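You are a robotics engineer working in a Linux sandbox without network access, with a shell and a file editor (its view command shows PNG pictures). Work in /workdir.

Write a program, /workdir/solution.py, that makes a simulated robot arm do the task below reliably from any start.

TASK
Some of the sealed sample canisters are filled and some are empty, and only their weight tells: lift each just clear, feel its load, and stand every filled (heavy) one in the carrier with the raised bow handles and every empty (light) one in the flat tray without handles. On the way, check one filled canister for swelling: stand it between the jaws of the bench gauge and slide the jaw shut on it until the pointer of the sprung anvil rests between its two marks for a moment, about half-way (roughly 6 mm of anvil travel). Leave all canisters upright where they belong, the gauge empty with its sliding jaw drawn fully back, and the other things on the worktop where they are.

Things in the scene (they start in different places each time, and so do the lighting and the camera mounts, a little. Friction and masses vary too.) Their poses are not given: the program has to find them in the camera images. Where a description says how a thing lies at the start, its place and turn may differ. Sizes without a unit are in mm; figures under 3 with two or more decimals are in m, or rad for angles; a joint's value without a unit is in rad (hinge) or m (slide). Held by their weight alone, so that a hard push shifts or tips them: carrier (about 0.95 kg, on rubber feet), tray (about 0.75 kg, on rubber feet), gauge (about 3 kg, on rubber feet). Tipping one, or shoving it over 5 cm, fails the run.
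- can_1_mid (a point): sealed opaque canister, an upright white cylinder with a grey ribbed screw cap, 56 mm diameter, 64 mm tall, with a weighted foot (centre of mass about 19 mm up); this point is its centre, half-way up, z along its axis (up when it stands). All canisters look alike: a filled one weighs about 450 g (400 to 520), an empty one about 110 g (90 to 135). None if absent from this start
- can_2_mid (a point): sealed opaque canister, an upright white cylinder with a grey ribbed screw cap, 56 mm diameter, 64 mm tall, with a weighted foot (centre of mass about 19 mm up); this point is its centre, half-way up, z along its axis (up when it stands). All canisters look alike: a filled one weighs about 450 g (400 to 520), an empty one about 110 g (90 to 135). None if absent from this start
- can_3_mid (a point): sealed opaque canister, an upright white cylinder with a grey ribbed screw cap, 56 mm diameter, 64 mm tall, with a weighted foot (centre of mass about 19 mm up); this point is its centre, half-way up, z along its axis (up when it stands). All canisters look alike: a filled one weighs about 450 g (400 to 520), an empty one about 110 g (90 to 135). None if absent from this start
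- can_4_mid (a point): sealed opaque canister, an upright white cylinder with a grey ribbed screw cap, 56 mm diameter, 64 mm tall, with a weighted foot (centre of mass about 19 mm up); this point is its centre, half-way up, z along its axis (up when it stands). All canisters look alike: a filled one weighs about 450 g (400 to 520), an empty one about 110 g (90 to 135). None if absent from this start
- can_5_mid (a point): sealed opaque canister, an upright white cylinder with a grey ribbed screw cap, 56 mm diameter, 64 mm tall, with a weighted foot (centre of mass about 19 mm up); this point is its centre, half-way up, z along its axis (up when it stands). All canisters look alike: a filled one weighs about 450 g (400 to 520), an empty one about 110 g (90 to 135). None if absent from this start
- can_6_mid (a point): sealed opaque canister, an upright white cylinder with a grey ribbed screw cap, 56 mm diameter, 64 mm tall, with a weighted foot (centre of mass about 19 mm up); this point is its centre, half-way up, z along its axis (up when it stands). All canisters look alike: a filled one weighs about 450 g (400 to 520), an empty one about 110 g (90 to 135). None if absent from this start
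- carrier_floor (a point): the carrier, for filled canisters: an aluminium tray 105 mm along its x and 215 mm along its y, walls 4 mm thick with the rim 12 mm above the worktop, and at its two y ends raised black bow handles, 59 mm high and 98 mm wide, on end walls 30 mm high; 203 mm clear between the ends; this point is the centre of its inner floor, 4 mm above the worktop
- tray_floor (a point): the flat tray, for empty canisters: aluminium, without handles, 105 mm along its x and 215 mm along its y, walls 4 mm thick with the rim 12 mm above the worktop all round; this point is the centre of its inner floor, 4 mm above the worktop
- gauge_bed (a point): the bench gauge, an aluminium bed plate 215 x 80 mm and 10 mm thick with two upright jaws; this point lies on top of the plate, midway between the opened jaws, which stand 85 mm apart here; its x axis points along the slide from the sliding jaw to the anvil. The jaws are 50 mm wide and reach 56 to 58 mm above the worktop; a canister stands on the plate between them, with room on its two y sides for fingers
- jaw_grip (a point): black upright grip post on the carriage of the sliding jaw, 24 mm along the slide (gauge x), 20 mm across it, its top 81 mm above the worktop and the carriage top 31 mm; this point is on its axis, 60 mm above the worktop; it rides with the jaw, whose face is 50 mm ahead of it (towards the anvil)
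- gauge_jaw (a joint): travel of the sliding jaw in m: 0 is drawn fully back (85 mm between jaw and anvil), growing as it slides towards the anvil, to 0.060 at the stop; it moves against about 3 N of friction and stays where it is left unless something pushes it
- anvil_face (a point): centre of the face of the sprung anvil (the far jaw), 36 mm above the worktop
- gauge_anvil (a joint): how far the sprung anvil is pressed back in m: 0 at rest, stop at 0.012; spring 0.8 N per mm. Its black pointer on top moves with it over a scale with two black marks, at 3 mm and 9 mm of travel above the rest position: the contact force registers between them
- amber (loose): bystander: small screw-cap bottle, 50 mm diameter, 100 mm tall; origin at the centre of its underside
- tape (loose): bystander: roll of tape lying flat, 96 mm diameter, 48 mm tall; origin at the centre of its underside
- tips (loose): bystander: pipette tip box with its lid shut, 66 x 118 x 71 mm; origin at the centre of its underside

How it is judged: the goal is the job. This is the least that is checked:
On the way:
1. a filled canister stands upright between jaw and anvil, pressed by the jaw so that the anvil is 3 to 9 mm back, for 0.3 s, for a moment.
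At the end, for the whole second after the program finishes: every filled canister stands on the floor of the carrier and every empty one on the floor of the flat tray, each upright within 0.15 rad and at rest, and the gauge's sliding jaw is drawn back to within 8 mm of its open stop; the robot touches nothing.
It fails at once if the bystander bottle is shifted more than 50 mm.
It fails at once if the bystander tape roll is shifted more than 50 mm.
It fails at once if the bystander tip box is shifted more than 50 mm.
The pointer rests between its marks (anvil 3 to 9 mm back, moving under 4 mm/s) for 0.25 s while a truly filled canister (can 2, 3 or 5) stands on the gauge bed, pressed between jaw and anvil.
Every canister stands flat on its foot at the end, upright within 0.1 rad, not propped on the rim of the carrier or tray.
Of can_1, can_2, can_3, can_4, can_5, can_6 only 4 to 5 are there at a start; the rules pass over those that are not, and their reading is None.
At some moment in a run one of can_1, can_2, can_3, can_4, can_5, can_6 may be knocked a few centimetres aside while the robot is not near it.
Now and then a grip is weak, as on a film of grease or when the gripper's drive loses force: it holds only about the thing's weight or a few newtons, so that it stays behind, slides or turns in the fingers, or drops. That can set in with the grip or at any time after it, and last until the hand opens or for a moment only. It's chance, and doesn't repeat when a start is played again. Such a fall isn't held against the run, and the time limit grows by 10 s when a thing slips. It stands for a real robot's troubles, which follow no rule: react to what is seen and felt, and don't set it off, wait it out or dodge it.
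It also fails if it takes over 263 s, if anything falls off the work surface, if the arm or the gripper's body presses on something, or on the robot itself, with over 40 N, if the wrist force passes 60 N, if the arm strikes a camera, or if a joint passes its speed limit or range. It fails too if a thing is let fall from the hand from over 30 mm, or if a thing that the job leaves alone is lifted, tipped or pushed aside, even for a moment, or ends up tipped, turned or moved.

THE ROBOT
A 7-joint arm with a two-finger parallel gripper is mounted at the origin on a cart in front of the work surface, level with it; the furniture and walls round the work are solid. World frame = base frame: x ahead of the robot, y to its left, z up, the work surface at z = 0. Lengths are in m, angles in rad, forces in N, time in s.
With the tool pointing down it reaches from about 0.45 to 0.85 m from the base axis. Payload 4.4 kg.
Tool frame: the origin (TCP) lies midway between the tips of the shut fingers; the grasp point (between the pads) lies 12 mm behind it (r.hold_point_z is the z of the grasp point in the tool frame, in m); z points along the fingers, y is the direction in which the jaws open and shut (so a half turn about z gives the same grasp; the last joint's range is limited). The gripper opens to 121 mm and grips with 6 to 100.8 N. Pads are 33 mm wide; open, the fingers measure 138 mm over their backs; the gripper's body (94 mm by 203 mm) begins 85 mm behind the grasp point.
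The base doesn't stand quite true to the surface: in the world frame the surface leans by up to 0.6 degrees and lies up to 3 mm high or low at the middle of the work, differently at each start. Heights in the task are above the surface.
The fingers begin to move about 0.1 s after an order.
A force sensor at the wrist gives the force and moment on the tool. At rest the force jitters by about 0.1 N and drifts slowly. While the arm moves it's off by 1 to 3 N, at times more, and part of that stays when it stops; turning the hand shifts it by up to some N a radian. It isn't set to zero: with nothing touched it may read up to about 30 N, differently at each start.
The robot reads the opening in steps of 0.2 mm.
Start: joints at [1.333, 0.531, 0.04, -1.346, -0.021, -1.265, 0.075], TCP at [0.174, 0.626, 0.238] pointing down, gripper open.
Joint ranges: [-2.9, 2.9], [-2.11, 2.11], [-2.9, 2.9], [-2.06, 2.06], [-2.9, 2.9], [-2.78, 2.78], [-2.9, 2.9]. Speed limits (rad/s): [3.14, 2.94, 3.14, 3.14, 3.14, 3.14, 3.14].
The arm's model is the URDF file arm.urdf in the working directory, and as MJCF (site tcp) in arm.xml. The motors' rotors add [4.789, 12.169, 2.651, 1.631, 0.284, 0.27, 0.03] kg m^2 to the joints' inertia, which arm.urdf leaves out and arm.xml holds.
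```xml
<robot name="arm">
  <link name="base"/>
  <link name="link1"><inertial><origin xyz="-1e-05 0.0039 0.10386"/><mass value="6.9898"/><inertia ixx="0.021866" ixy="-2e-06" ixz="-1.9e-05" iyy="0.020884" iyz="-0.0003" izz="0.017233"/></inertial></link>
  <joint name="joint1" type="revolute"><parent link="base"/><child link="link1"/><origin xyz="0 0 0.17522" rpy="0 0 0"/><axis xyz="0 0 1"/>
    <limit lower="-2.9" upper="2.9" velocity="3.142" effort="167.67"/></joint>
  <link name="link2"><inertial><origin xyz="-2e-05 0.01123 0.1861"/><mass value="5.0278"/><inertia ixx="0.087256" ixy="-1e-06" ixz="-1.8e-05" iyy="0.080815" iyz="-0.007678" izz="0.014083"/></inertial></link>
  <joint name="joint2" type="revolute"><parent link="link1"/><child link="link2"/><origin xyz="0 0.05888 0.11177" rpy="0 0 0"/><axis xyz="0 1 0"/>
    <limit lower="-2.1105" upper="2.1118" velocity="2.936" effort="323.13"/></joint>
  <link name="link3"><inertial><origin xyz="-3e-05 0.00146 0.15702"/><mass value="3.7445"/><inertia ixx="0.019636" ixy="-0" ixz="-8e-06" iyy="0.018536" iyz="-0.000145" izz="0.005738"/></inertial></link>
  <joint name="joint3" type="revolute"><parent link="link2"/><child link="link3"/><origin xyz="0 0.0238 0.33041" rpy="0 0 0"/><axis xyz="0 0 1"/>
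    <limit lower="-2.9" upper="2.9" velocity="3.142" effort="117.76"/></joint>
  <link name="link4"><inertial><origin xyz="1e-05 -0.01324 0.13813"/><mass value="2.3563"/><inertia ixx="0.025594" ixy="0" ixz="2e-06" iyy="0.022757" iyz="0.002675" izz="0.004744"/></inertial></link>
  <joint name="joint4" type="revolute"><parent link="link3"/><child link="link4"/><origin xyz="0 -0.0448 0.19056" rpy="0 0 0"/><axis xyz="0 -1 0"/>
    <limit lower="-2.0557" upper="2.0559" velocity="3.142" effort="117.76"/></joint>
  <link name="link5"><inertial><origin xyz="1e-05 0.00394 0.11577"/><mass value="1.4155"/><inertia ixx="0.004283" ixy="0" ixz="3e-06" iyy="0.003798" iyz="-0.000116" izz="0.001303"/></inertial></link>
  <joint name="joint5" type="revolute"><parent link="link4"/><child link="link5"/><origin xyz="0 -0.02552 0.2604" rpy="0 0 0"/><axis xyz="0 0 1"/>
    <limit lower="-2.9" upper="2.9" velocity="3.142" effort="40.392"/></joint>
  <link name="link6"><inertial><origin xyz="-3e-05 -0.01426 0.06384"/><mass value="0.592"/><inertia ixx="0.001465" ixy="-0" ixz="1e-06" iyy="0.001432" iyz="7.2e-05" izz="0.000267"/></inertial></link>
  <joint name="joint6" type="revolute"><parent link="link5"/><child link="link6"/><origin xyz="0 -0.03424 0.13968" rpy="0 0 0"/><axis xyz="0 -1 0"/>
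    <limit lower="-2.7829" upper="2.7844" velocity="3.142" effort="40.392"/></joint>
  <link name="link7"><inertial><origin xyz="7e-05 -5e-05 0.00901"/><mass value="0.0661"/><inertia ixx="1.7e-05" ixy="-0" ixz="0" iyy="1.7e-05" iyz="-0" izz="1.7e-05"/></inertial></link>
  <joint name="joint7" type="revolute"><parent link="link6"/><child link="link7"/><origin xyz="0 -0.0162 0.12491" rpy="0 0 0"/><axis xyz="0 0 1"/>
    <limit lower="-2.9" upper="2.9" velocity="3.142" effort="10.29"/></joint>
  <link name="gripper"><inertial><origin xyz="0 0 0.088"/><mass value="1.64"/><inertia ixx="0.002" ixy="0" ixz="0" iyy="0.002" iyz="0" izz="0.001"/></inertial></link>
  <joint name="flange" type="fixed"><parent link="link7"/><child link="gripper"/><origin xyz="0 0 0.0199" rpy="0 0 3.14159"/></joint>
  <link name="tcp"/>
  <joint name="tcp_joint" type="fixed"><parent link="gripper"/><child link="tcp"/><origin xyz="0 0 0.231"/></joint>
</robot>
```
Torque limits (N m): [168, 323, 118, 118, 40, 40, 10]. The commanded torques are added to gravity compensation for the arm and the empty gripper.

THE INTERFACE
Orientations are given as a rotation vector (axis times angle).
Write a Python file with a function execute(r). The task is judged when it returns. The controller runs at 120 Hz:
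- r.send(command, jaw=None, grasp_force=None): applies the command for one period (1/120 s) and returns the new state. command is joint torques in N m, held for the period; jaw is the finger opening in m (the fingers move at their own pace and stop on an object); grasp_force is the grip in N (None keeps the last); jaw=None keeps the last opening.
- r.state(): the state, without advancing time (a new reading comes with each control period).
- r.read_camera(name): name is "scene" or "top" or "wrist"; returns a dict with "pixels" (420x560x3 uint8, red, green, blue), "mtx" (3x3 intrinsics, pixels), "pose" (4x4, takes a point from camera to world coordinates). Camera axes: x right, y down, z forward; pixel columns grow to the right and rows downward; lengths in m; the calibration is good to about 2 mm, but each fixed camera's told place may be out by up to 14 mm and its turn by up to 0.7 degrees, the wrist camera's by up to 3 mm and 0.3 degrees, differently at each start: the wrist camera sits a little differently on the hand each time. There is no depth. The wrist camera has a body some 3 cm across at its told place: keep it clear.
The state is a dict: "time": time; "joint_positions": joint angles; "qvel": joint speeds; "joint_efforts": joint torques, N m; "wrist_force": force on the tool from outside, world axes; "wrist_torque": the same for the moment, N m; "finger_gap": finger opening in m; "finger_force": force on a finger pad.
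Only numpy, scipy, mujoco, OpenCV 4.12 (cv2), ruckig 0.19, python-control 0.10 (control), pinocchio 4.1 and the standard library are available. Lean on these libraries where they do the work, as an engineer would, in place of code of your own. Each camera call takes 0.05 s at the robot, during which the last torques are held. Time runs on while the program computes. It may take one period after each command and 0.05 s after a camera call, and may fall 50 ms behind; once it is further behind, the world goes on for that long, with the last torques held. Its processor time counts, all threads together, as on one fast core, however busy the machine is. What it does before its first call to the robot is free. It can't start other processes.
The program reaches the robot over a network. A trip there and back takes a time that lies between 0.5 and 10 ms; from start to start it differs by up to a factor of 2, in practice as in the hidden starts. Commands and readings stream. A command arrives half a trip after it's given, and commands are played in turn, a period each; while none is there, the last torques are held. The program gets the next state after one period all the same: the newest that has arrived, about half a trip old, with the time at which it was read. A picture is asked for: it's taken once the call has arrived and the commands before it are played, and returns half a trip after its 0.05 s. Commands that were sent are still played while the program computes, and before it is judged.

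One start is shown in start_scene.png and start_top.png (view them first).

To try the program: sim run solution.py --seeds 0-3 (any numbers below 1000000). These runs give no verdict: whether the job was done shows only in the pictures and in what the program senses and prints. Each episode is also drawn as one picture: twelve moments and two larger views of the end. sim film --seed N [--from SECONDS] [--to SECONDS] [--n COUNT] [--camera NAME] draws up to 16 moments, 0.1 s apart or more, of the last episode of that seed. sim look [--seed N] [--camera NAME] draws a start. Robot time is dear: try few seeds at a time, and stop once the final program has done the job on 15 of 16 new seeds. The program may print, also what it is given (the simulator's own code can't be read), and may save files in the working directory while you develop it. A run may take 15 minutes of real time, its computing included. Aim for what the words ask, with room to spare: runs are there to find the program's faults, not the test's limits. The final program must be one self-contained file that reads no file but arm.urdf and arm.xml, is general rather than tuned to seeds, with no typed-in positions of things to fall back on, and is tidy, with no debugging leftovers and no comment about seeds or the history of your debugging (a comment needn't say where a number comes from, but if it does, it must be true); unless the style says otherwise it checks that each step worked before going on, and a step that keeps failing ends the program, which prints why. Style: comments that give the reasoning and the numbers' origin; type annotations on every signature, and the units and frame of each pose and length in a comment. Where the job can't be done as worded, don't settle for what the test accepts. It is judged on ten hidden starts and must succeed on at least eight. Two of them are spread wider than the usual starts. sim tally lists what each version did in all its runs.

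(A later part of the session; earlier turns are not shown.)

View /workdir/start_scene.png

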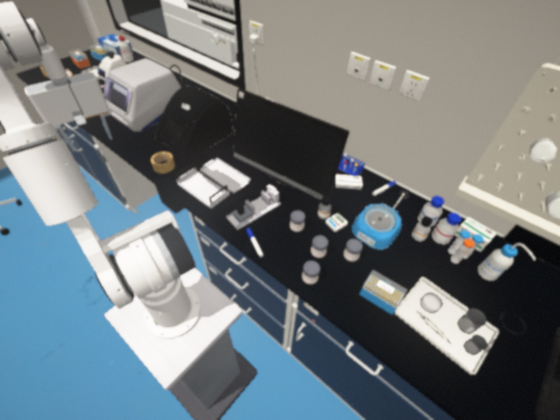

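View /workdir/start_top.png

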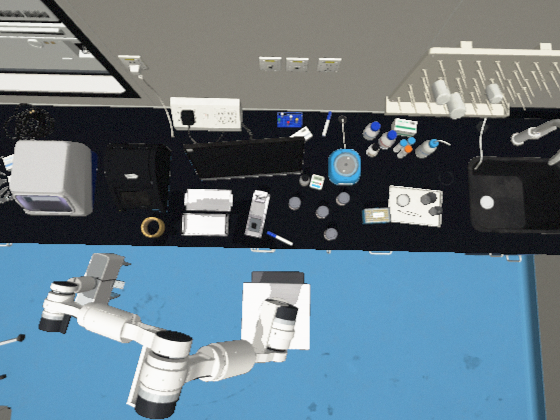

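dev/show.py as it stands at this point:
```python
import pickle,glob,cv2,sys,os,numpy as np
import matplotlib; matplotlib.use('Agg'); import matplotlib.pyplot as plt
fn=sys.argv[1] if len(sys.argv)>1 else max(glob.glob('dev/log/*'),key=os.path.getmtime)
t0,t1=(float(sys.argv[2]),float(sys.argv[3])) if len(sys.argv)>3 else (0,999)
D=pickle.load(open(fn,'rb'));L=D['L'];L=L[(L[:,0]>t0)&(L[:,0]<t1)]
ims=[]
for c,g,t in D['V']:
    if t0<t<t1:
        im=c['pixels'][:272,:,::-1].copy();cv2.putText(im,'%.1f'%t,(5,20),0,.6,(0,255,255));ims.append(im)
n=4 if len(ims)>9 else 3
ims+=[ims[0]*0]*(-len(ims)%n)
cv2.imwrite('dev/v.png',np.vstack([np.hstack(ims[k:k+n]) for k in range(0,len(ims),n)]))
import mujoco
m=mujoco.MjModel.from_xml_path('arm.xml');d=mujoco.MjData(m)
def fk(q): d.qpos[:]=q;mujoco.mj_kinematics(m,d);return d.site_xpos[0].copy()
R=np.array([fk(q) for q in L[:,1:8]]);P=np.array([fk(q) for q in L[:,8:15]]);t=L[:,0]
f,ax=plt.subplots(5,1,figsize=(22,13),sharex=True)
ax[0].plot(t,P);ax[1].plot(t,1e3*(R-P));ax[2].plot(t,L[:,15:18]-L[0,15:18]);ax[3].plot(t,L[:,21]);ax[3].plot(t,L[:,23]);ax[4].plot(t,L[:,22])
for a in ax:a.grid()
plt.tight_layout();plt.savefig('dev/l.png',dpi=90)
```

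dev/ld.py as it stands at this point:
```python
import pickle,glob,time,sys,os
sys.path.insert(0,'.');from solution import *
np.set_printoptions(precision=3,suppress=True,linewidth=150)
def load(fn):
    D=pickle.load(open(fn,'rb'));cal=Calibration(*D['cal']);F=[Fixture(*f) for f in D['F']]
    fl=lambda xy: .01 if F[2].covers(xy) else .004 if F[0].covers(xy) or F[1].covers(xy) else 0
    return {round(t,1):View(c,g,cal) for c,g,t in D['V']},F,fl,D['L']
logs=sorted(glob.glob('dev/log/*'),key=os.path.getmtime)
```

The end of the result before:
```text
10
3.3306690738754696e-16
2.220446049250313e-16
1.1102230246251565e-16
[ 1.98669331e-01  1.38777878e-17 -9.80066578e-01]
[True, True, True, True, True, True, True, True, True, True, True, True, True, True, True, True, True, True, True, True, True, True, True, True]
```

```bash
cd /workdir && cat > dev/mont.py <<'EOF'
import cv2,glob,sys,os,numpy as np
ims=[]
for s in range(int(sys.argv[1]),int(sys.argv[2])+1):
    im=cv2.imread(max(glob.glob(f'pics/film_*_{s}.png'),key=os.path.getmtime))
    t=cv2.resize(im[675+160:675+290,600+150:600+480],None,fx=1.9,fy=1.9,interpolation=cv2.INTER_CUBIC); cv2.putText(t,str(s),(5,20),0,.7,(0,255,255),2); ims.append(t)
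ims+=[ims[0]*0]*(-len(ims)%3)
cv2.imwrite('dev/z.png',np.vstack([np.hstack(ims[k:k+3]) for k in range(0,len(ims),3)]))
EOF
python dev/mont.py 400 414; sim run dev/logged.py --seeds 415
```

View /workdir/dev/z.png

```text
seed 415: ran (171.97 s, 1.92 s of it while the program computed)
  peaks (forces smoothed over 0.04 s; joint_speed as a share of its limit): {'wrist_N': 27.42, 'joint_speed': 0.54}
  printed:
      10.7 s  4 canisters; the jaw stands at 30 mm
      18.3 s  the jaw is drawn back to -0.2 mm
      25.3 s  filled canister, 4.7 N
      38.1 s  the pointer shows 6.0 mm
      42.9 s  the jaw is drawn back to -0.2 mm
      51.3 s  filled canister, 4.8 N
      60.5 s  the canister has moved
      67.5 s  empty canister, 1.3 N
      83.5 s  empty canister, 1.3 N
      92.1 s  the canister is not seen standing where it was set down
     107.9 s  the load is unclear: 0.5 N, then 3.0 N
     122.5 s  the jaw's grip post is not to be seen
     138.2 s  empty canister, 1.1 N
     153.7 s  empty canister, 1.2 N
     170.0 s  done: 1 filled in the carrier, 3 empty in the tray
    dev/log/38225715237.pkl
seed 415 drawn, picture: /workdir/pics/film_63_415.png
1 run
```

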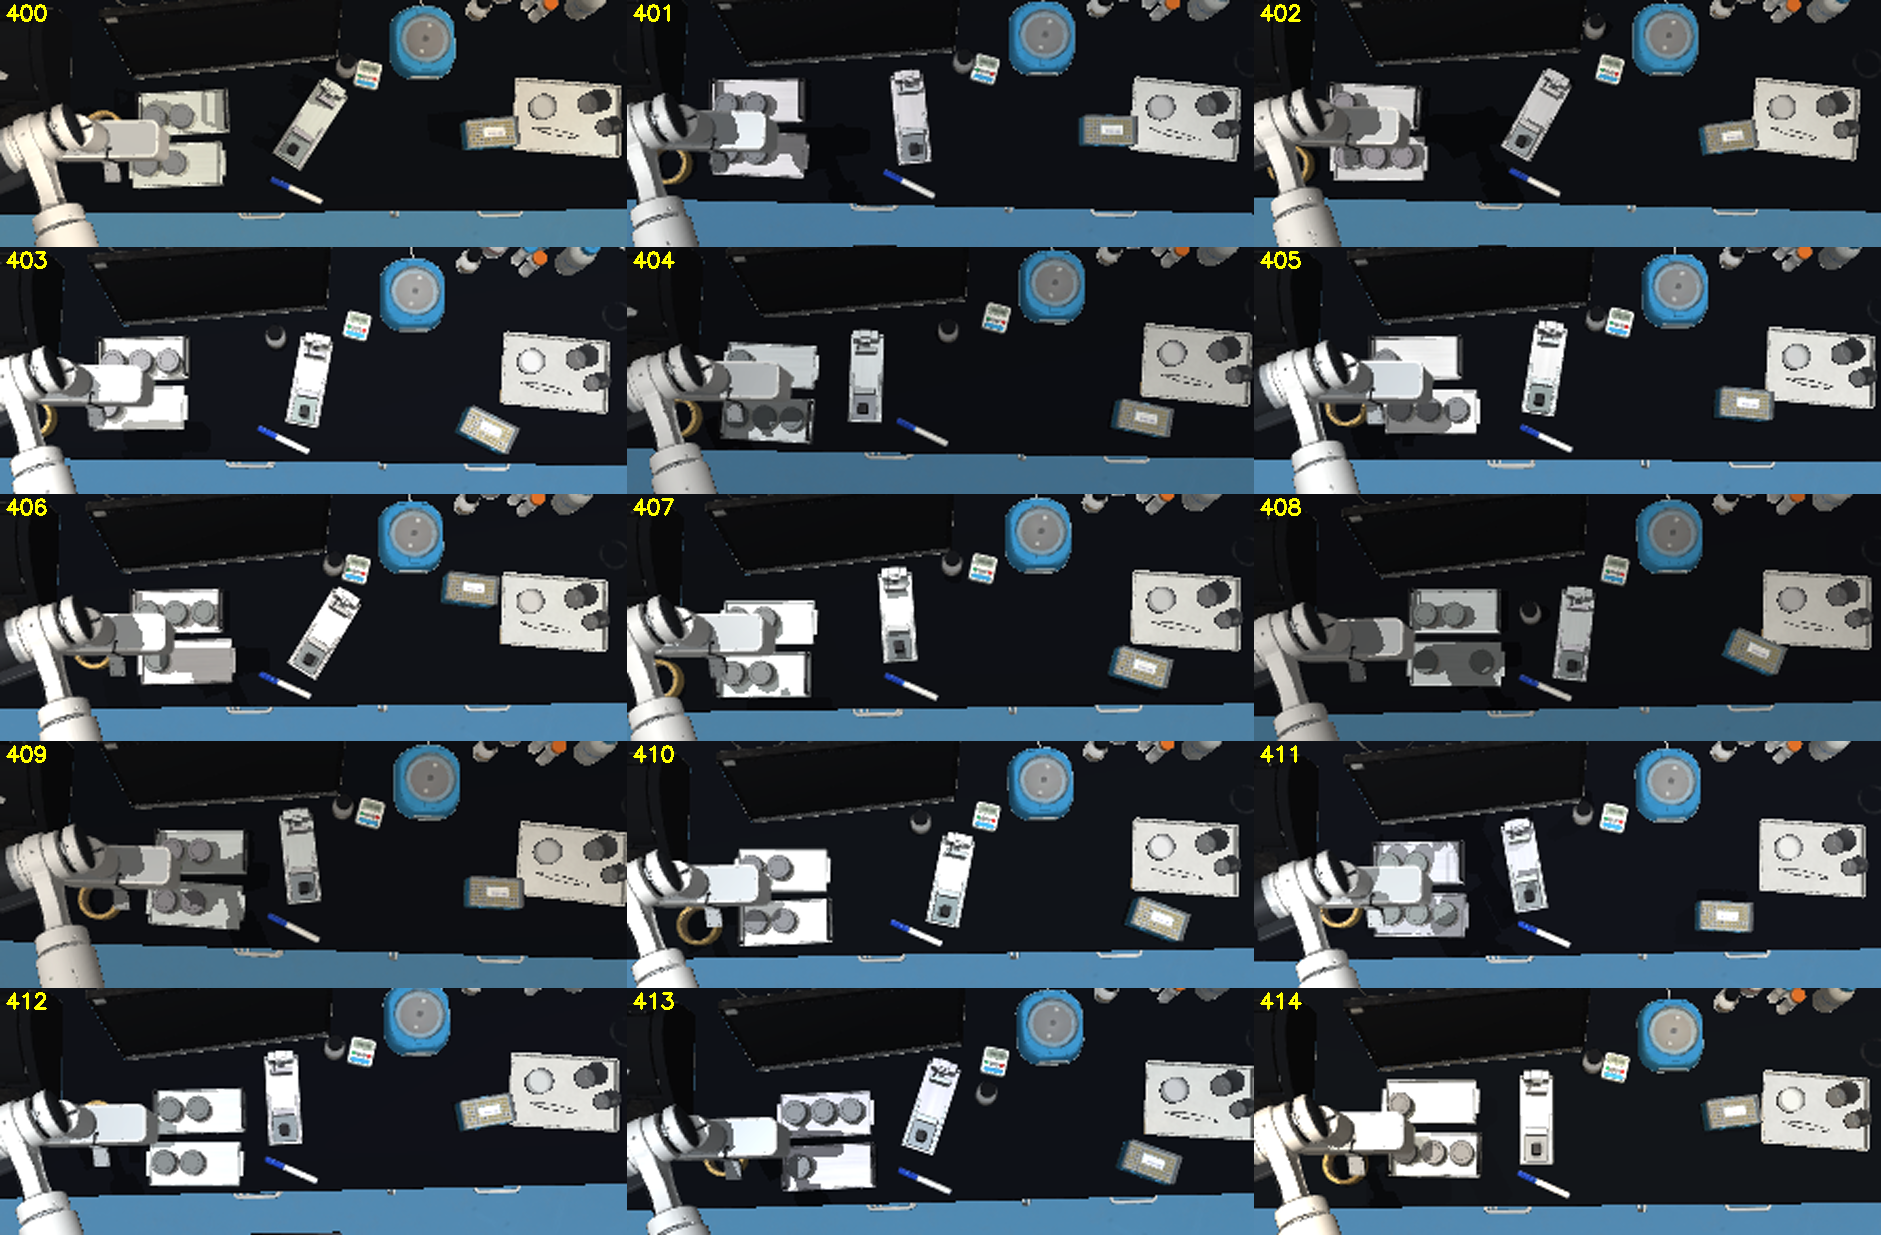

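```bash
cd /workdir && python dev/show.py dev/log/38225715237.pkl 66 140; python - <<'EOF'
import sys; sys.path.insert(0,'dev')
from ld import *
V,F,fl,L=load(logs[-1]); print(F)
for t,v in V.items():
    if t>70: print(t,[F[1].to_local(x) for x in find_caps(v,fl) if F[1].covers(x)])
vs=list(V.items())
for i,(t,v) in enumerate(vs):
    if v.pose()[2,3]>.5 and (i+1==len(vs) or vs[i+1][1].pose()[2,3]<.5 or vs[i+1][0]-t>2): print(t,find_post([w for _,w in vs[i-4:i+1]],F[2]),[np.round(find_post([w],F[2]),3) for _,w in vs[i-4:i+1]])
EOF
```

View /workdir/dev/l.png

View /workdir/dev/v.png

```text
[Fixture(centre=array([0.46 , 0.317]), yaw=1.5385881249177744, size=(0.215, 0.105, 0.012), handles=True), Fixture(centre=array([0.576, 0.325]), yaw=1.5600552609721792, size=(0.215, 0.105, 0.012), handles=False), Fixture(centre=array([0.45 , 0.116]), yaw=-0.23554450594702414, size=(0.215, 0.08, 0.01), handles=False)]
75.6 [array([0.065, 0.015])]
78.0 []
86.3 [array([0.065, 0.016])]
92.1 [array([-0.   ,  0.016]), array([0.065, 0.015])]
95.2 []
96.5 []
97.7 []
99.0 [array([-0.   ,  0.016]), array([0.065, 0.015])]
100.3 [array([-0.   ,  0.016]), array([0.065, 0.015])]
102.5 [array([-0.   ,  0.016]), array([0.065, 0.016])]
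117.5 []
118.7 []
120.0 []
121.3 [array([0.065, 0.017])]
122.5 [array([0.065, 0.017])]
125.4 []
126.6 []
127.9 []
129.2 [array([0.065, 0.017])]
130.4 [array([0.065, 0.017])]
132.7 []
140.2 [array([0.065, 0.017])]
145.5 [array([-0.   ,  0.017]), array([0.065, 0.017])]
148.2 []
156.8 [array([-0.   ,  0.017]), array([0.065, 0.017])]
162.1 [array([-0.065,  0.017]), array([-0.   ,  0.017]), array([0.065, 0.017])]
165.0 []
166.2 []
167.5 [array([-0.065,  0.017])]
168.8 [array([-0.065,  0.016]), array([-0.   ,  0.017]), array([0.065, 0.017])]
170.0 [array([-0.065,  0.016]), array([-0.   ,  0.017]), array([0.065, 0.017])]
6.8 (0.030500000000000037, 0.795499324798584) [array([0.031, 0.544]), array([0.039, 0.565]), array([0.031, 0.985]), array([0.028, 0.347]), array([0.029, 0.   ])]
100.3 (0.0005000000000000056, 0.5267030199368795) [array([0.029, 0.   ]), array([-0.001,  0.425]), array([-0.002,  0.541]), array([0.041, 0.251]), array([0.001, 0.608])]
122.5 (0.0005000000000000056, 0.34311514099438983) [array([0.029, 0.   ]), array([0.001, 0.198]), array([-0.002,  0.351]), array([0.042, 0.235]), array([0.001, 0.499])]
130.4 (5.204170427930421e-18, 0.5566162864367167) [array([0.029, 0.   ]), array([-0.002,  0.354]), array([-0.001,  0.653]), array([0.041, 0.368]), array([0.001, 0.536])]
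170.0 (0.0005000000000000056, 0.5265250007311503) [array([0.029, 0.   ]), array([-0.001,  0.429]), array([-0.001,  0.532]), array([0.041, 0.253]), array([0.001, 0.607])]
```

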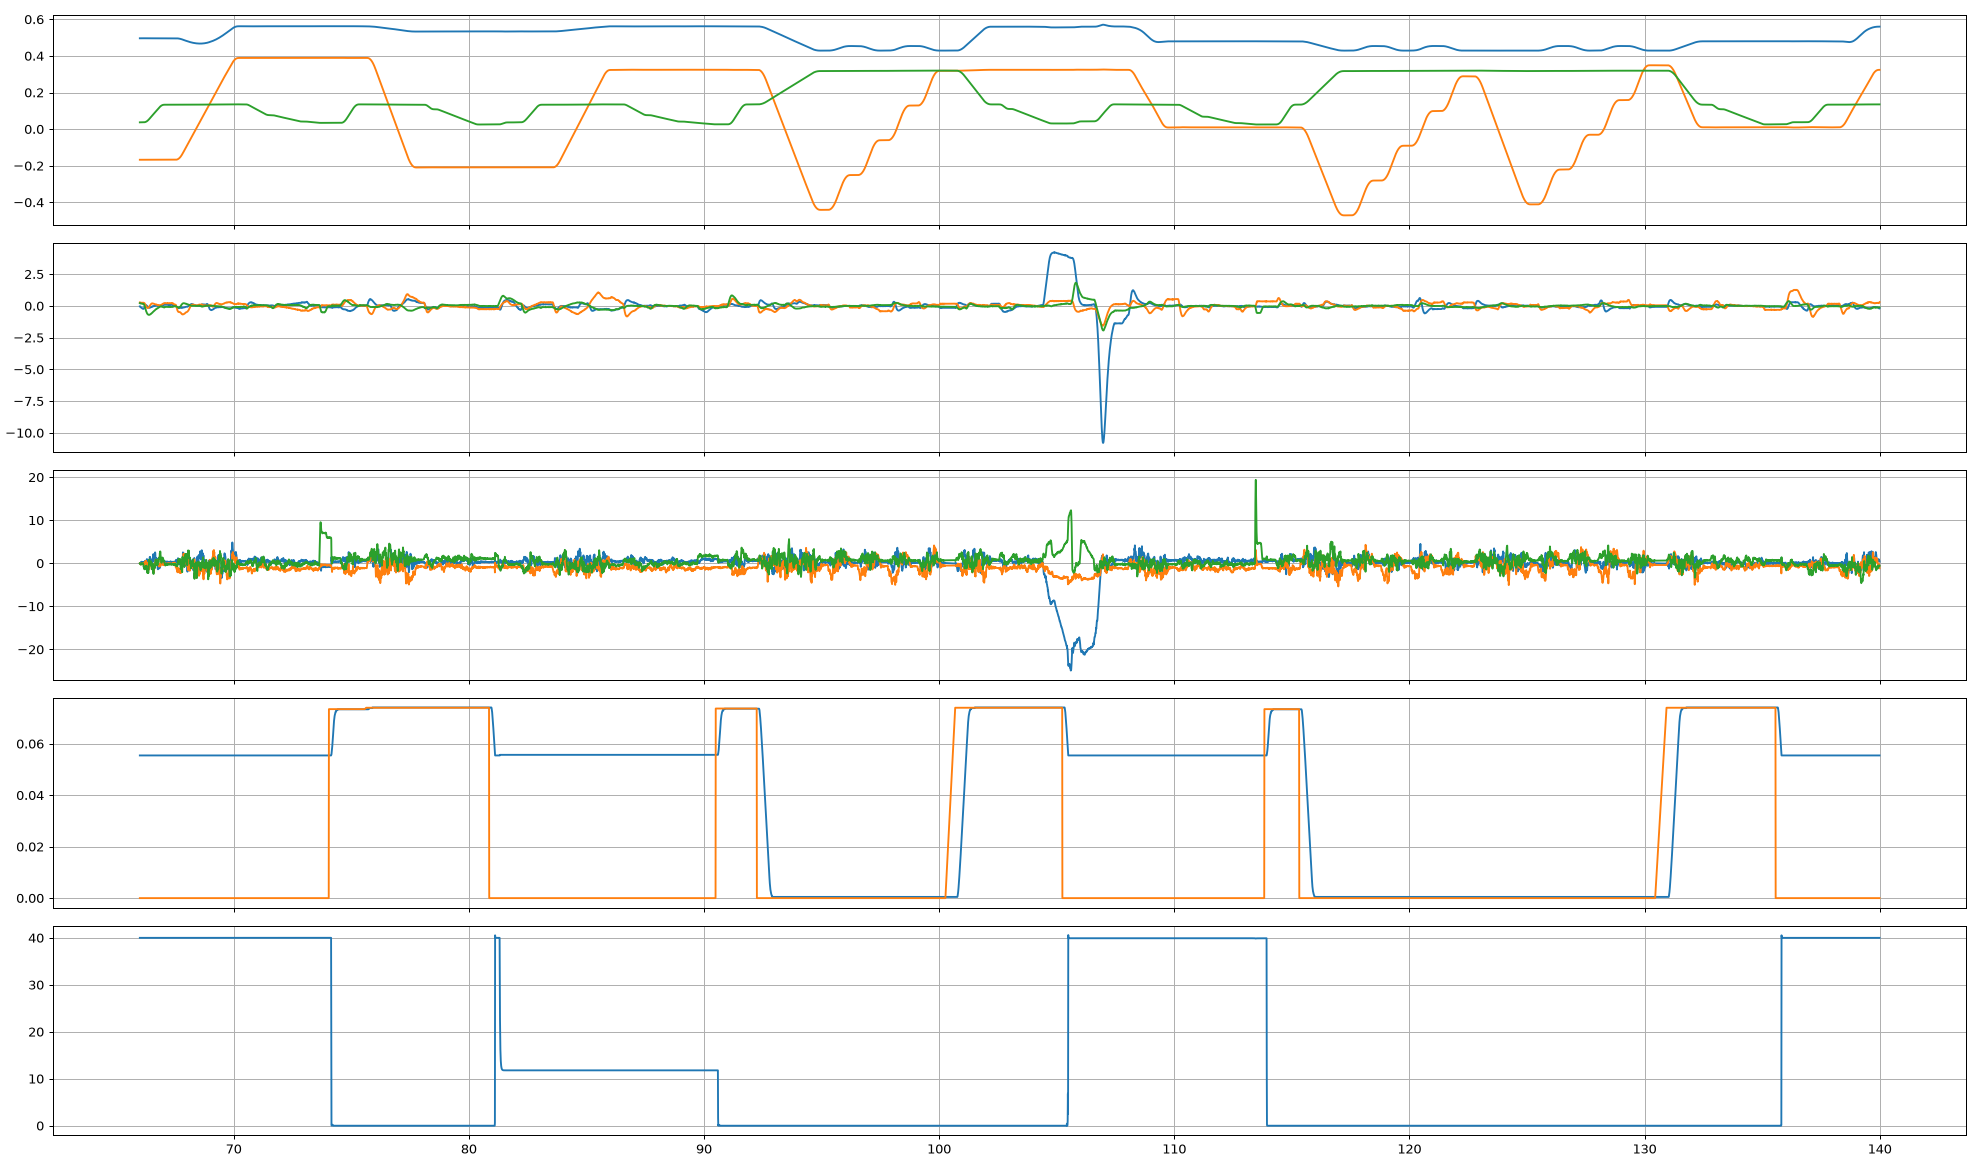

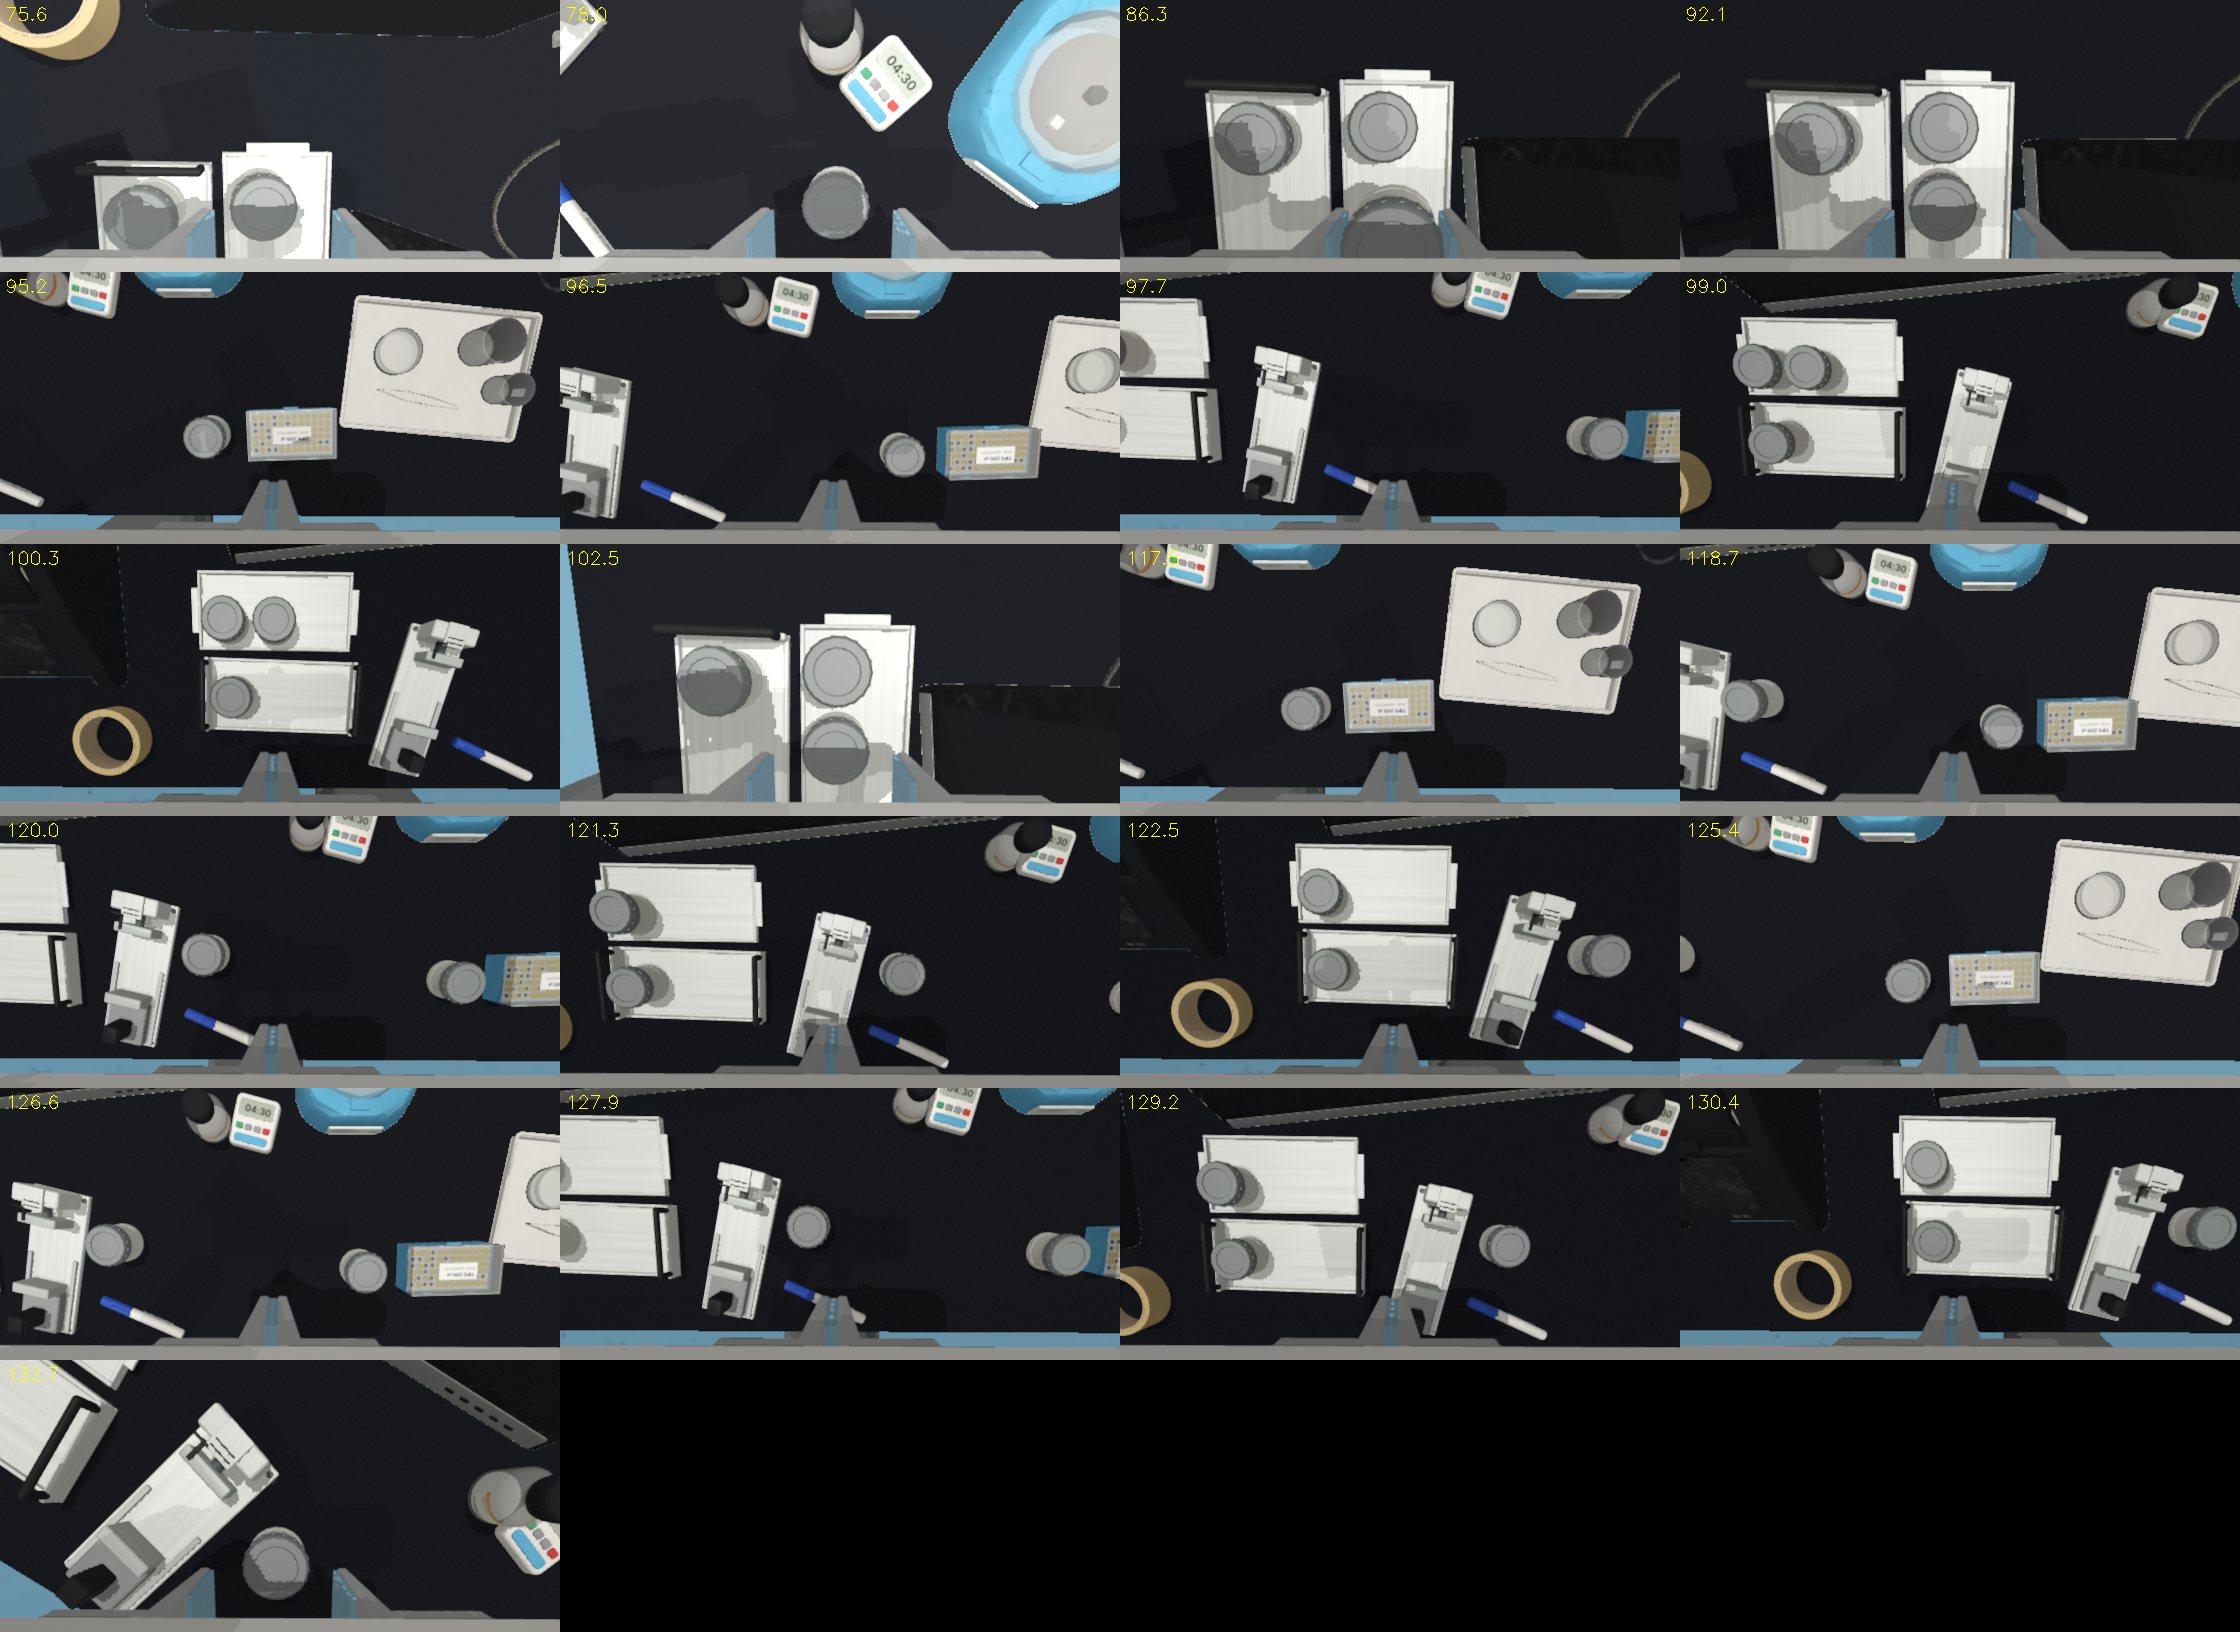

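```bash
cd /workdir && cat > dev/t17.py <<'EOF'
from ld import *
m=mujoco.MjModel.from_xml_path('arm.xml');d=mujoco.MjData(m)
for fn in logs[-4:]:
    V,F,fl,L=load(fn); B=np.linalg.inv(list(V.values())[0].calibration.bench); print(fn)
    for i in np.flatnonzero((L[1:,23]>0.07)&(L[:-1,23]==0)&(L[1:,21]>0.05)&(L[1:,21]<0.06)):
        d.qpos[:]=L[i,8:15];mujoco.mj_kinematics(m,d);p=(B@np.r_[d.site_xpos[0],1])[:3]; z=B[:3,:3]@d.site_xmat[0].reshape(3,3)[:,2]
        v=V[min(t for t in V if t>L[i,0])]; c=[x for x in find_caps(v,fl) if np.linalg.norm(x-p[:2])<.02]
        print('  %.1f'%L[i,0],1e3*p,z[:2],[1e3*(x-p[:2]) for x in c])
for fn in logs[1:]:
    V,F,fl,L=load(fn)
    if len(F)<3: continue
    g=F[2]; v=list(V.values())[5]; print('%.2f/%.2f'%(find_post([v],g)[1],find_post([v],replace(g,yaw=g.yaw+np.pi))[1]),end=' ')
EOF
python dev/t17.py
```

```text
dev/log/35460943587.pkl
dev/log/35733782017.pkl
  29.1 [543.755  32.418  37.235] [ 0. -0.] [array([-0.22 ,  0.002])]
  56.0 [402.864 291.447  32.141] [0. 0.] [array([ 0.009, -0.424])]
  72.4 [534.086 306.237  30.973] [ 0. -0.] [array([-0.109, -0.587])]
  89.4 [403.684 226.463  32.371] [0. 0.] [array([-0.13 , -0.534])]
  106.3 [404.489 161.394  31.989] [0. 0.] [array([ 0.06, -0.54])]
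dev/log/37737772002.pkl
  30.2 [468.165 111.582  36.951] [0.001 0.   ] [array([-0.054,  0.147])]
  56.9 [463.277 381.73   30.858] [0. 0.] [array([-0.408,  0.273])]
  73.2 [560.562 389.612  54.709] [-0.008 -0.001] [array([-1.174,  2.226])]
  88.5 [560.055 324.222  47.907] [-0.008 -0.001] [array([-1.602,  1.093])]
dev/log/38225715237.pkl
  30.0 [468.08  111.851  43.024] [-0.  0.] [array([-0.042,  0.212])]
  56.6 [462.303 381.749  30.88 ] [0. 0.] [array([-0.417,  0.29 ])]
  74.0 [562.455 389.507  33.998] [ 0.122 -0.   ] [array([-0.989,  0.088])]
  90.5 [561.917 324.568  26.294] [ 0.118 -0.   ] [array([-1.823, -0.071])]
  113.8 [480.082   9.636  26.656] [ 0. -0.] []
  144.0 [560.335 324.631  33.896] [ 0.105 -0.   ] [array([-0.828, -0.277])]
  160.6 [559.791 259.648  33.745] [ 0.1 -0. ] [array([-0.778, -0.097])]
1.00/0.32 0.97/0.25 1.00/0.41 1.00/0.36 0.99/0.35 1.00/0.31 1.00/0.32 1.00/0.32 1.00/0.37 1.00/0.32 0.94/0.25 0.93/0.25 0.92/0.31 0.92/0.32 0.76/0.28 0.76/0.27 1.00/0.38 1.00/0.38
```

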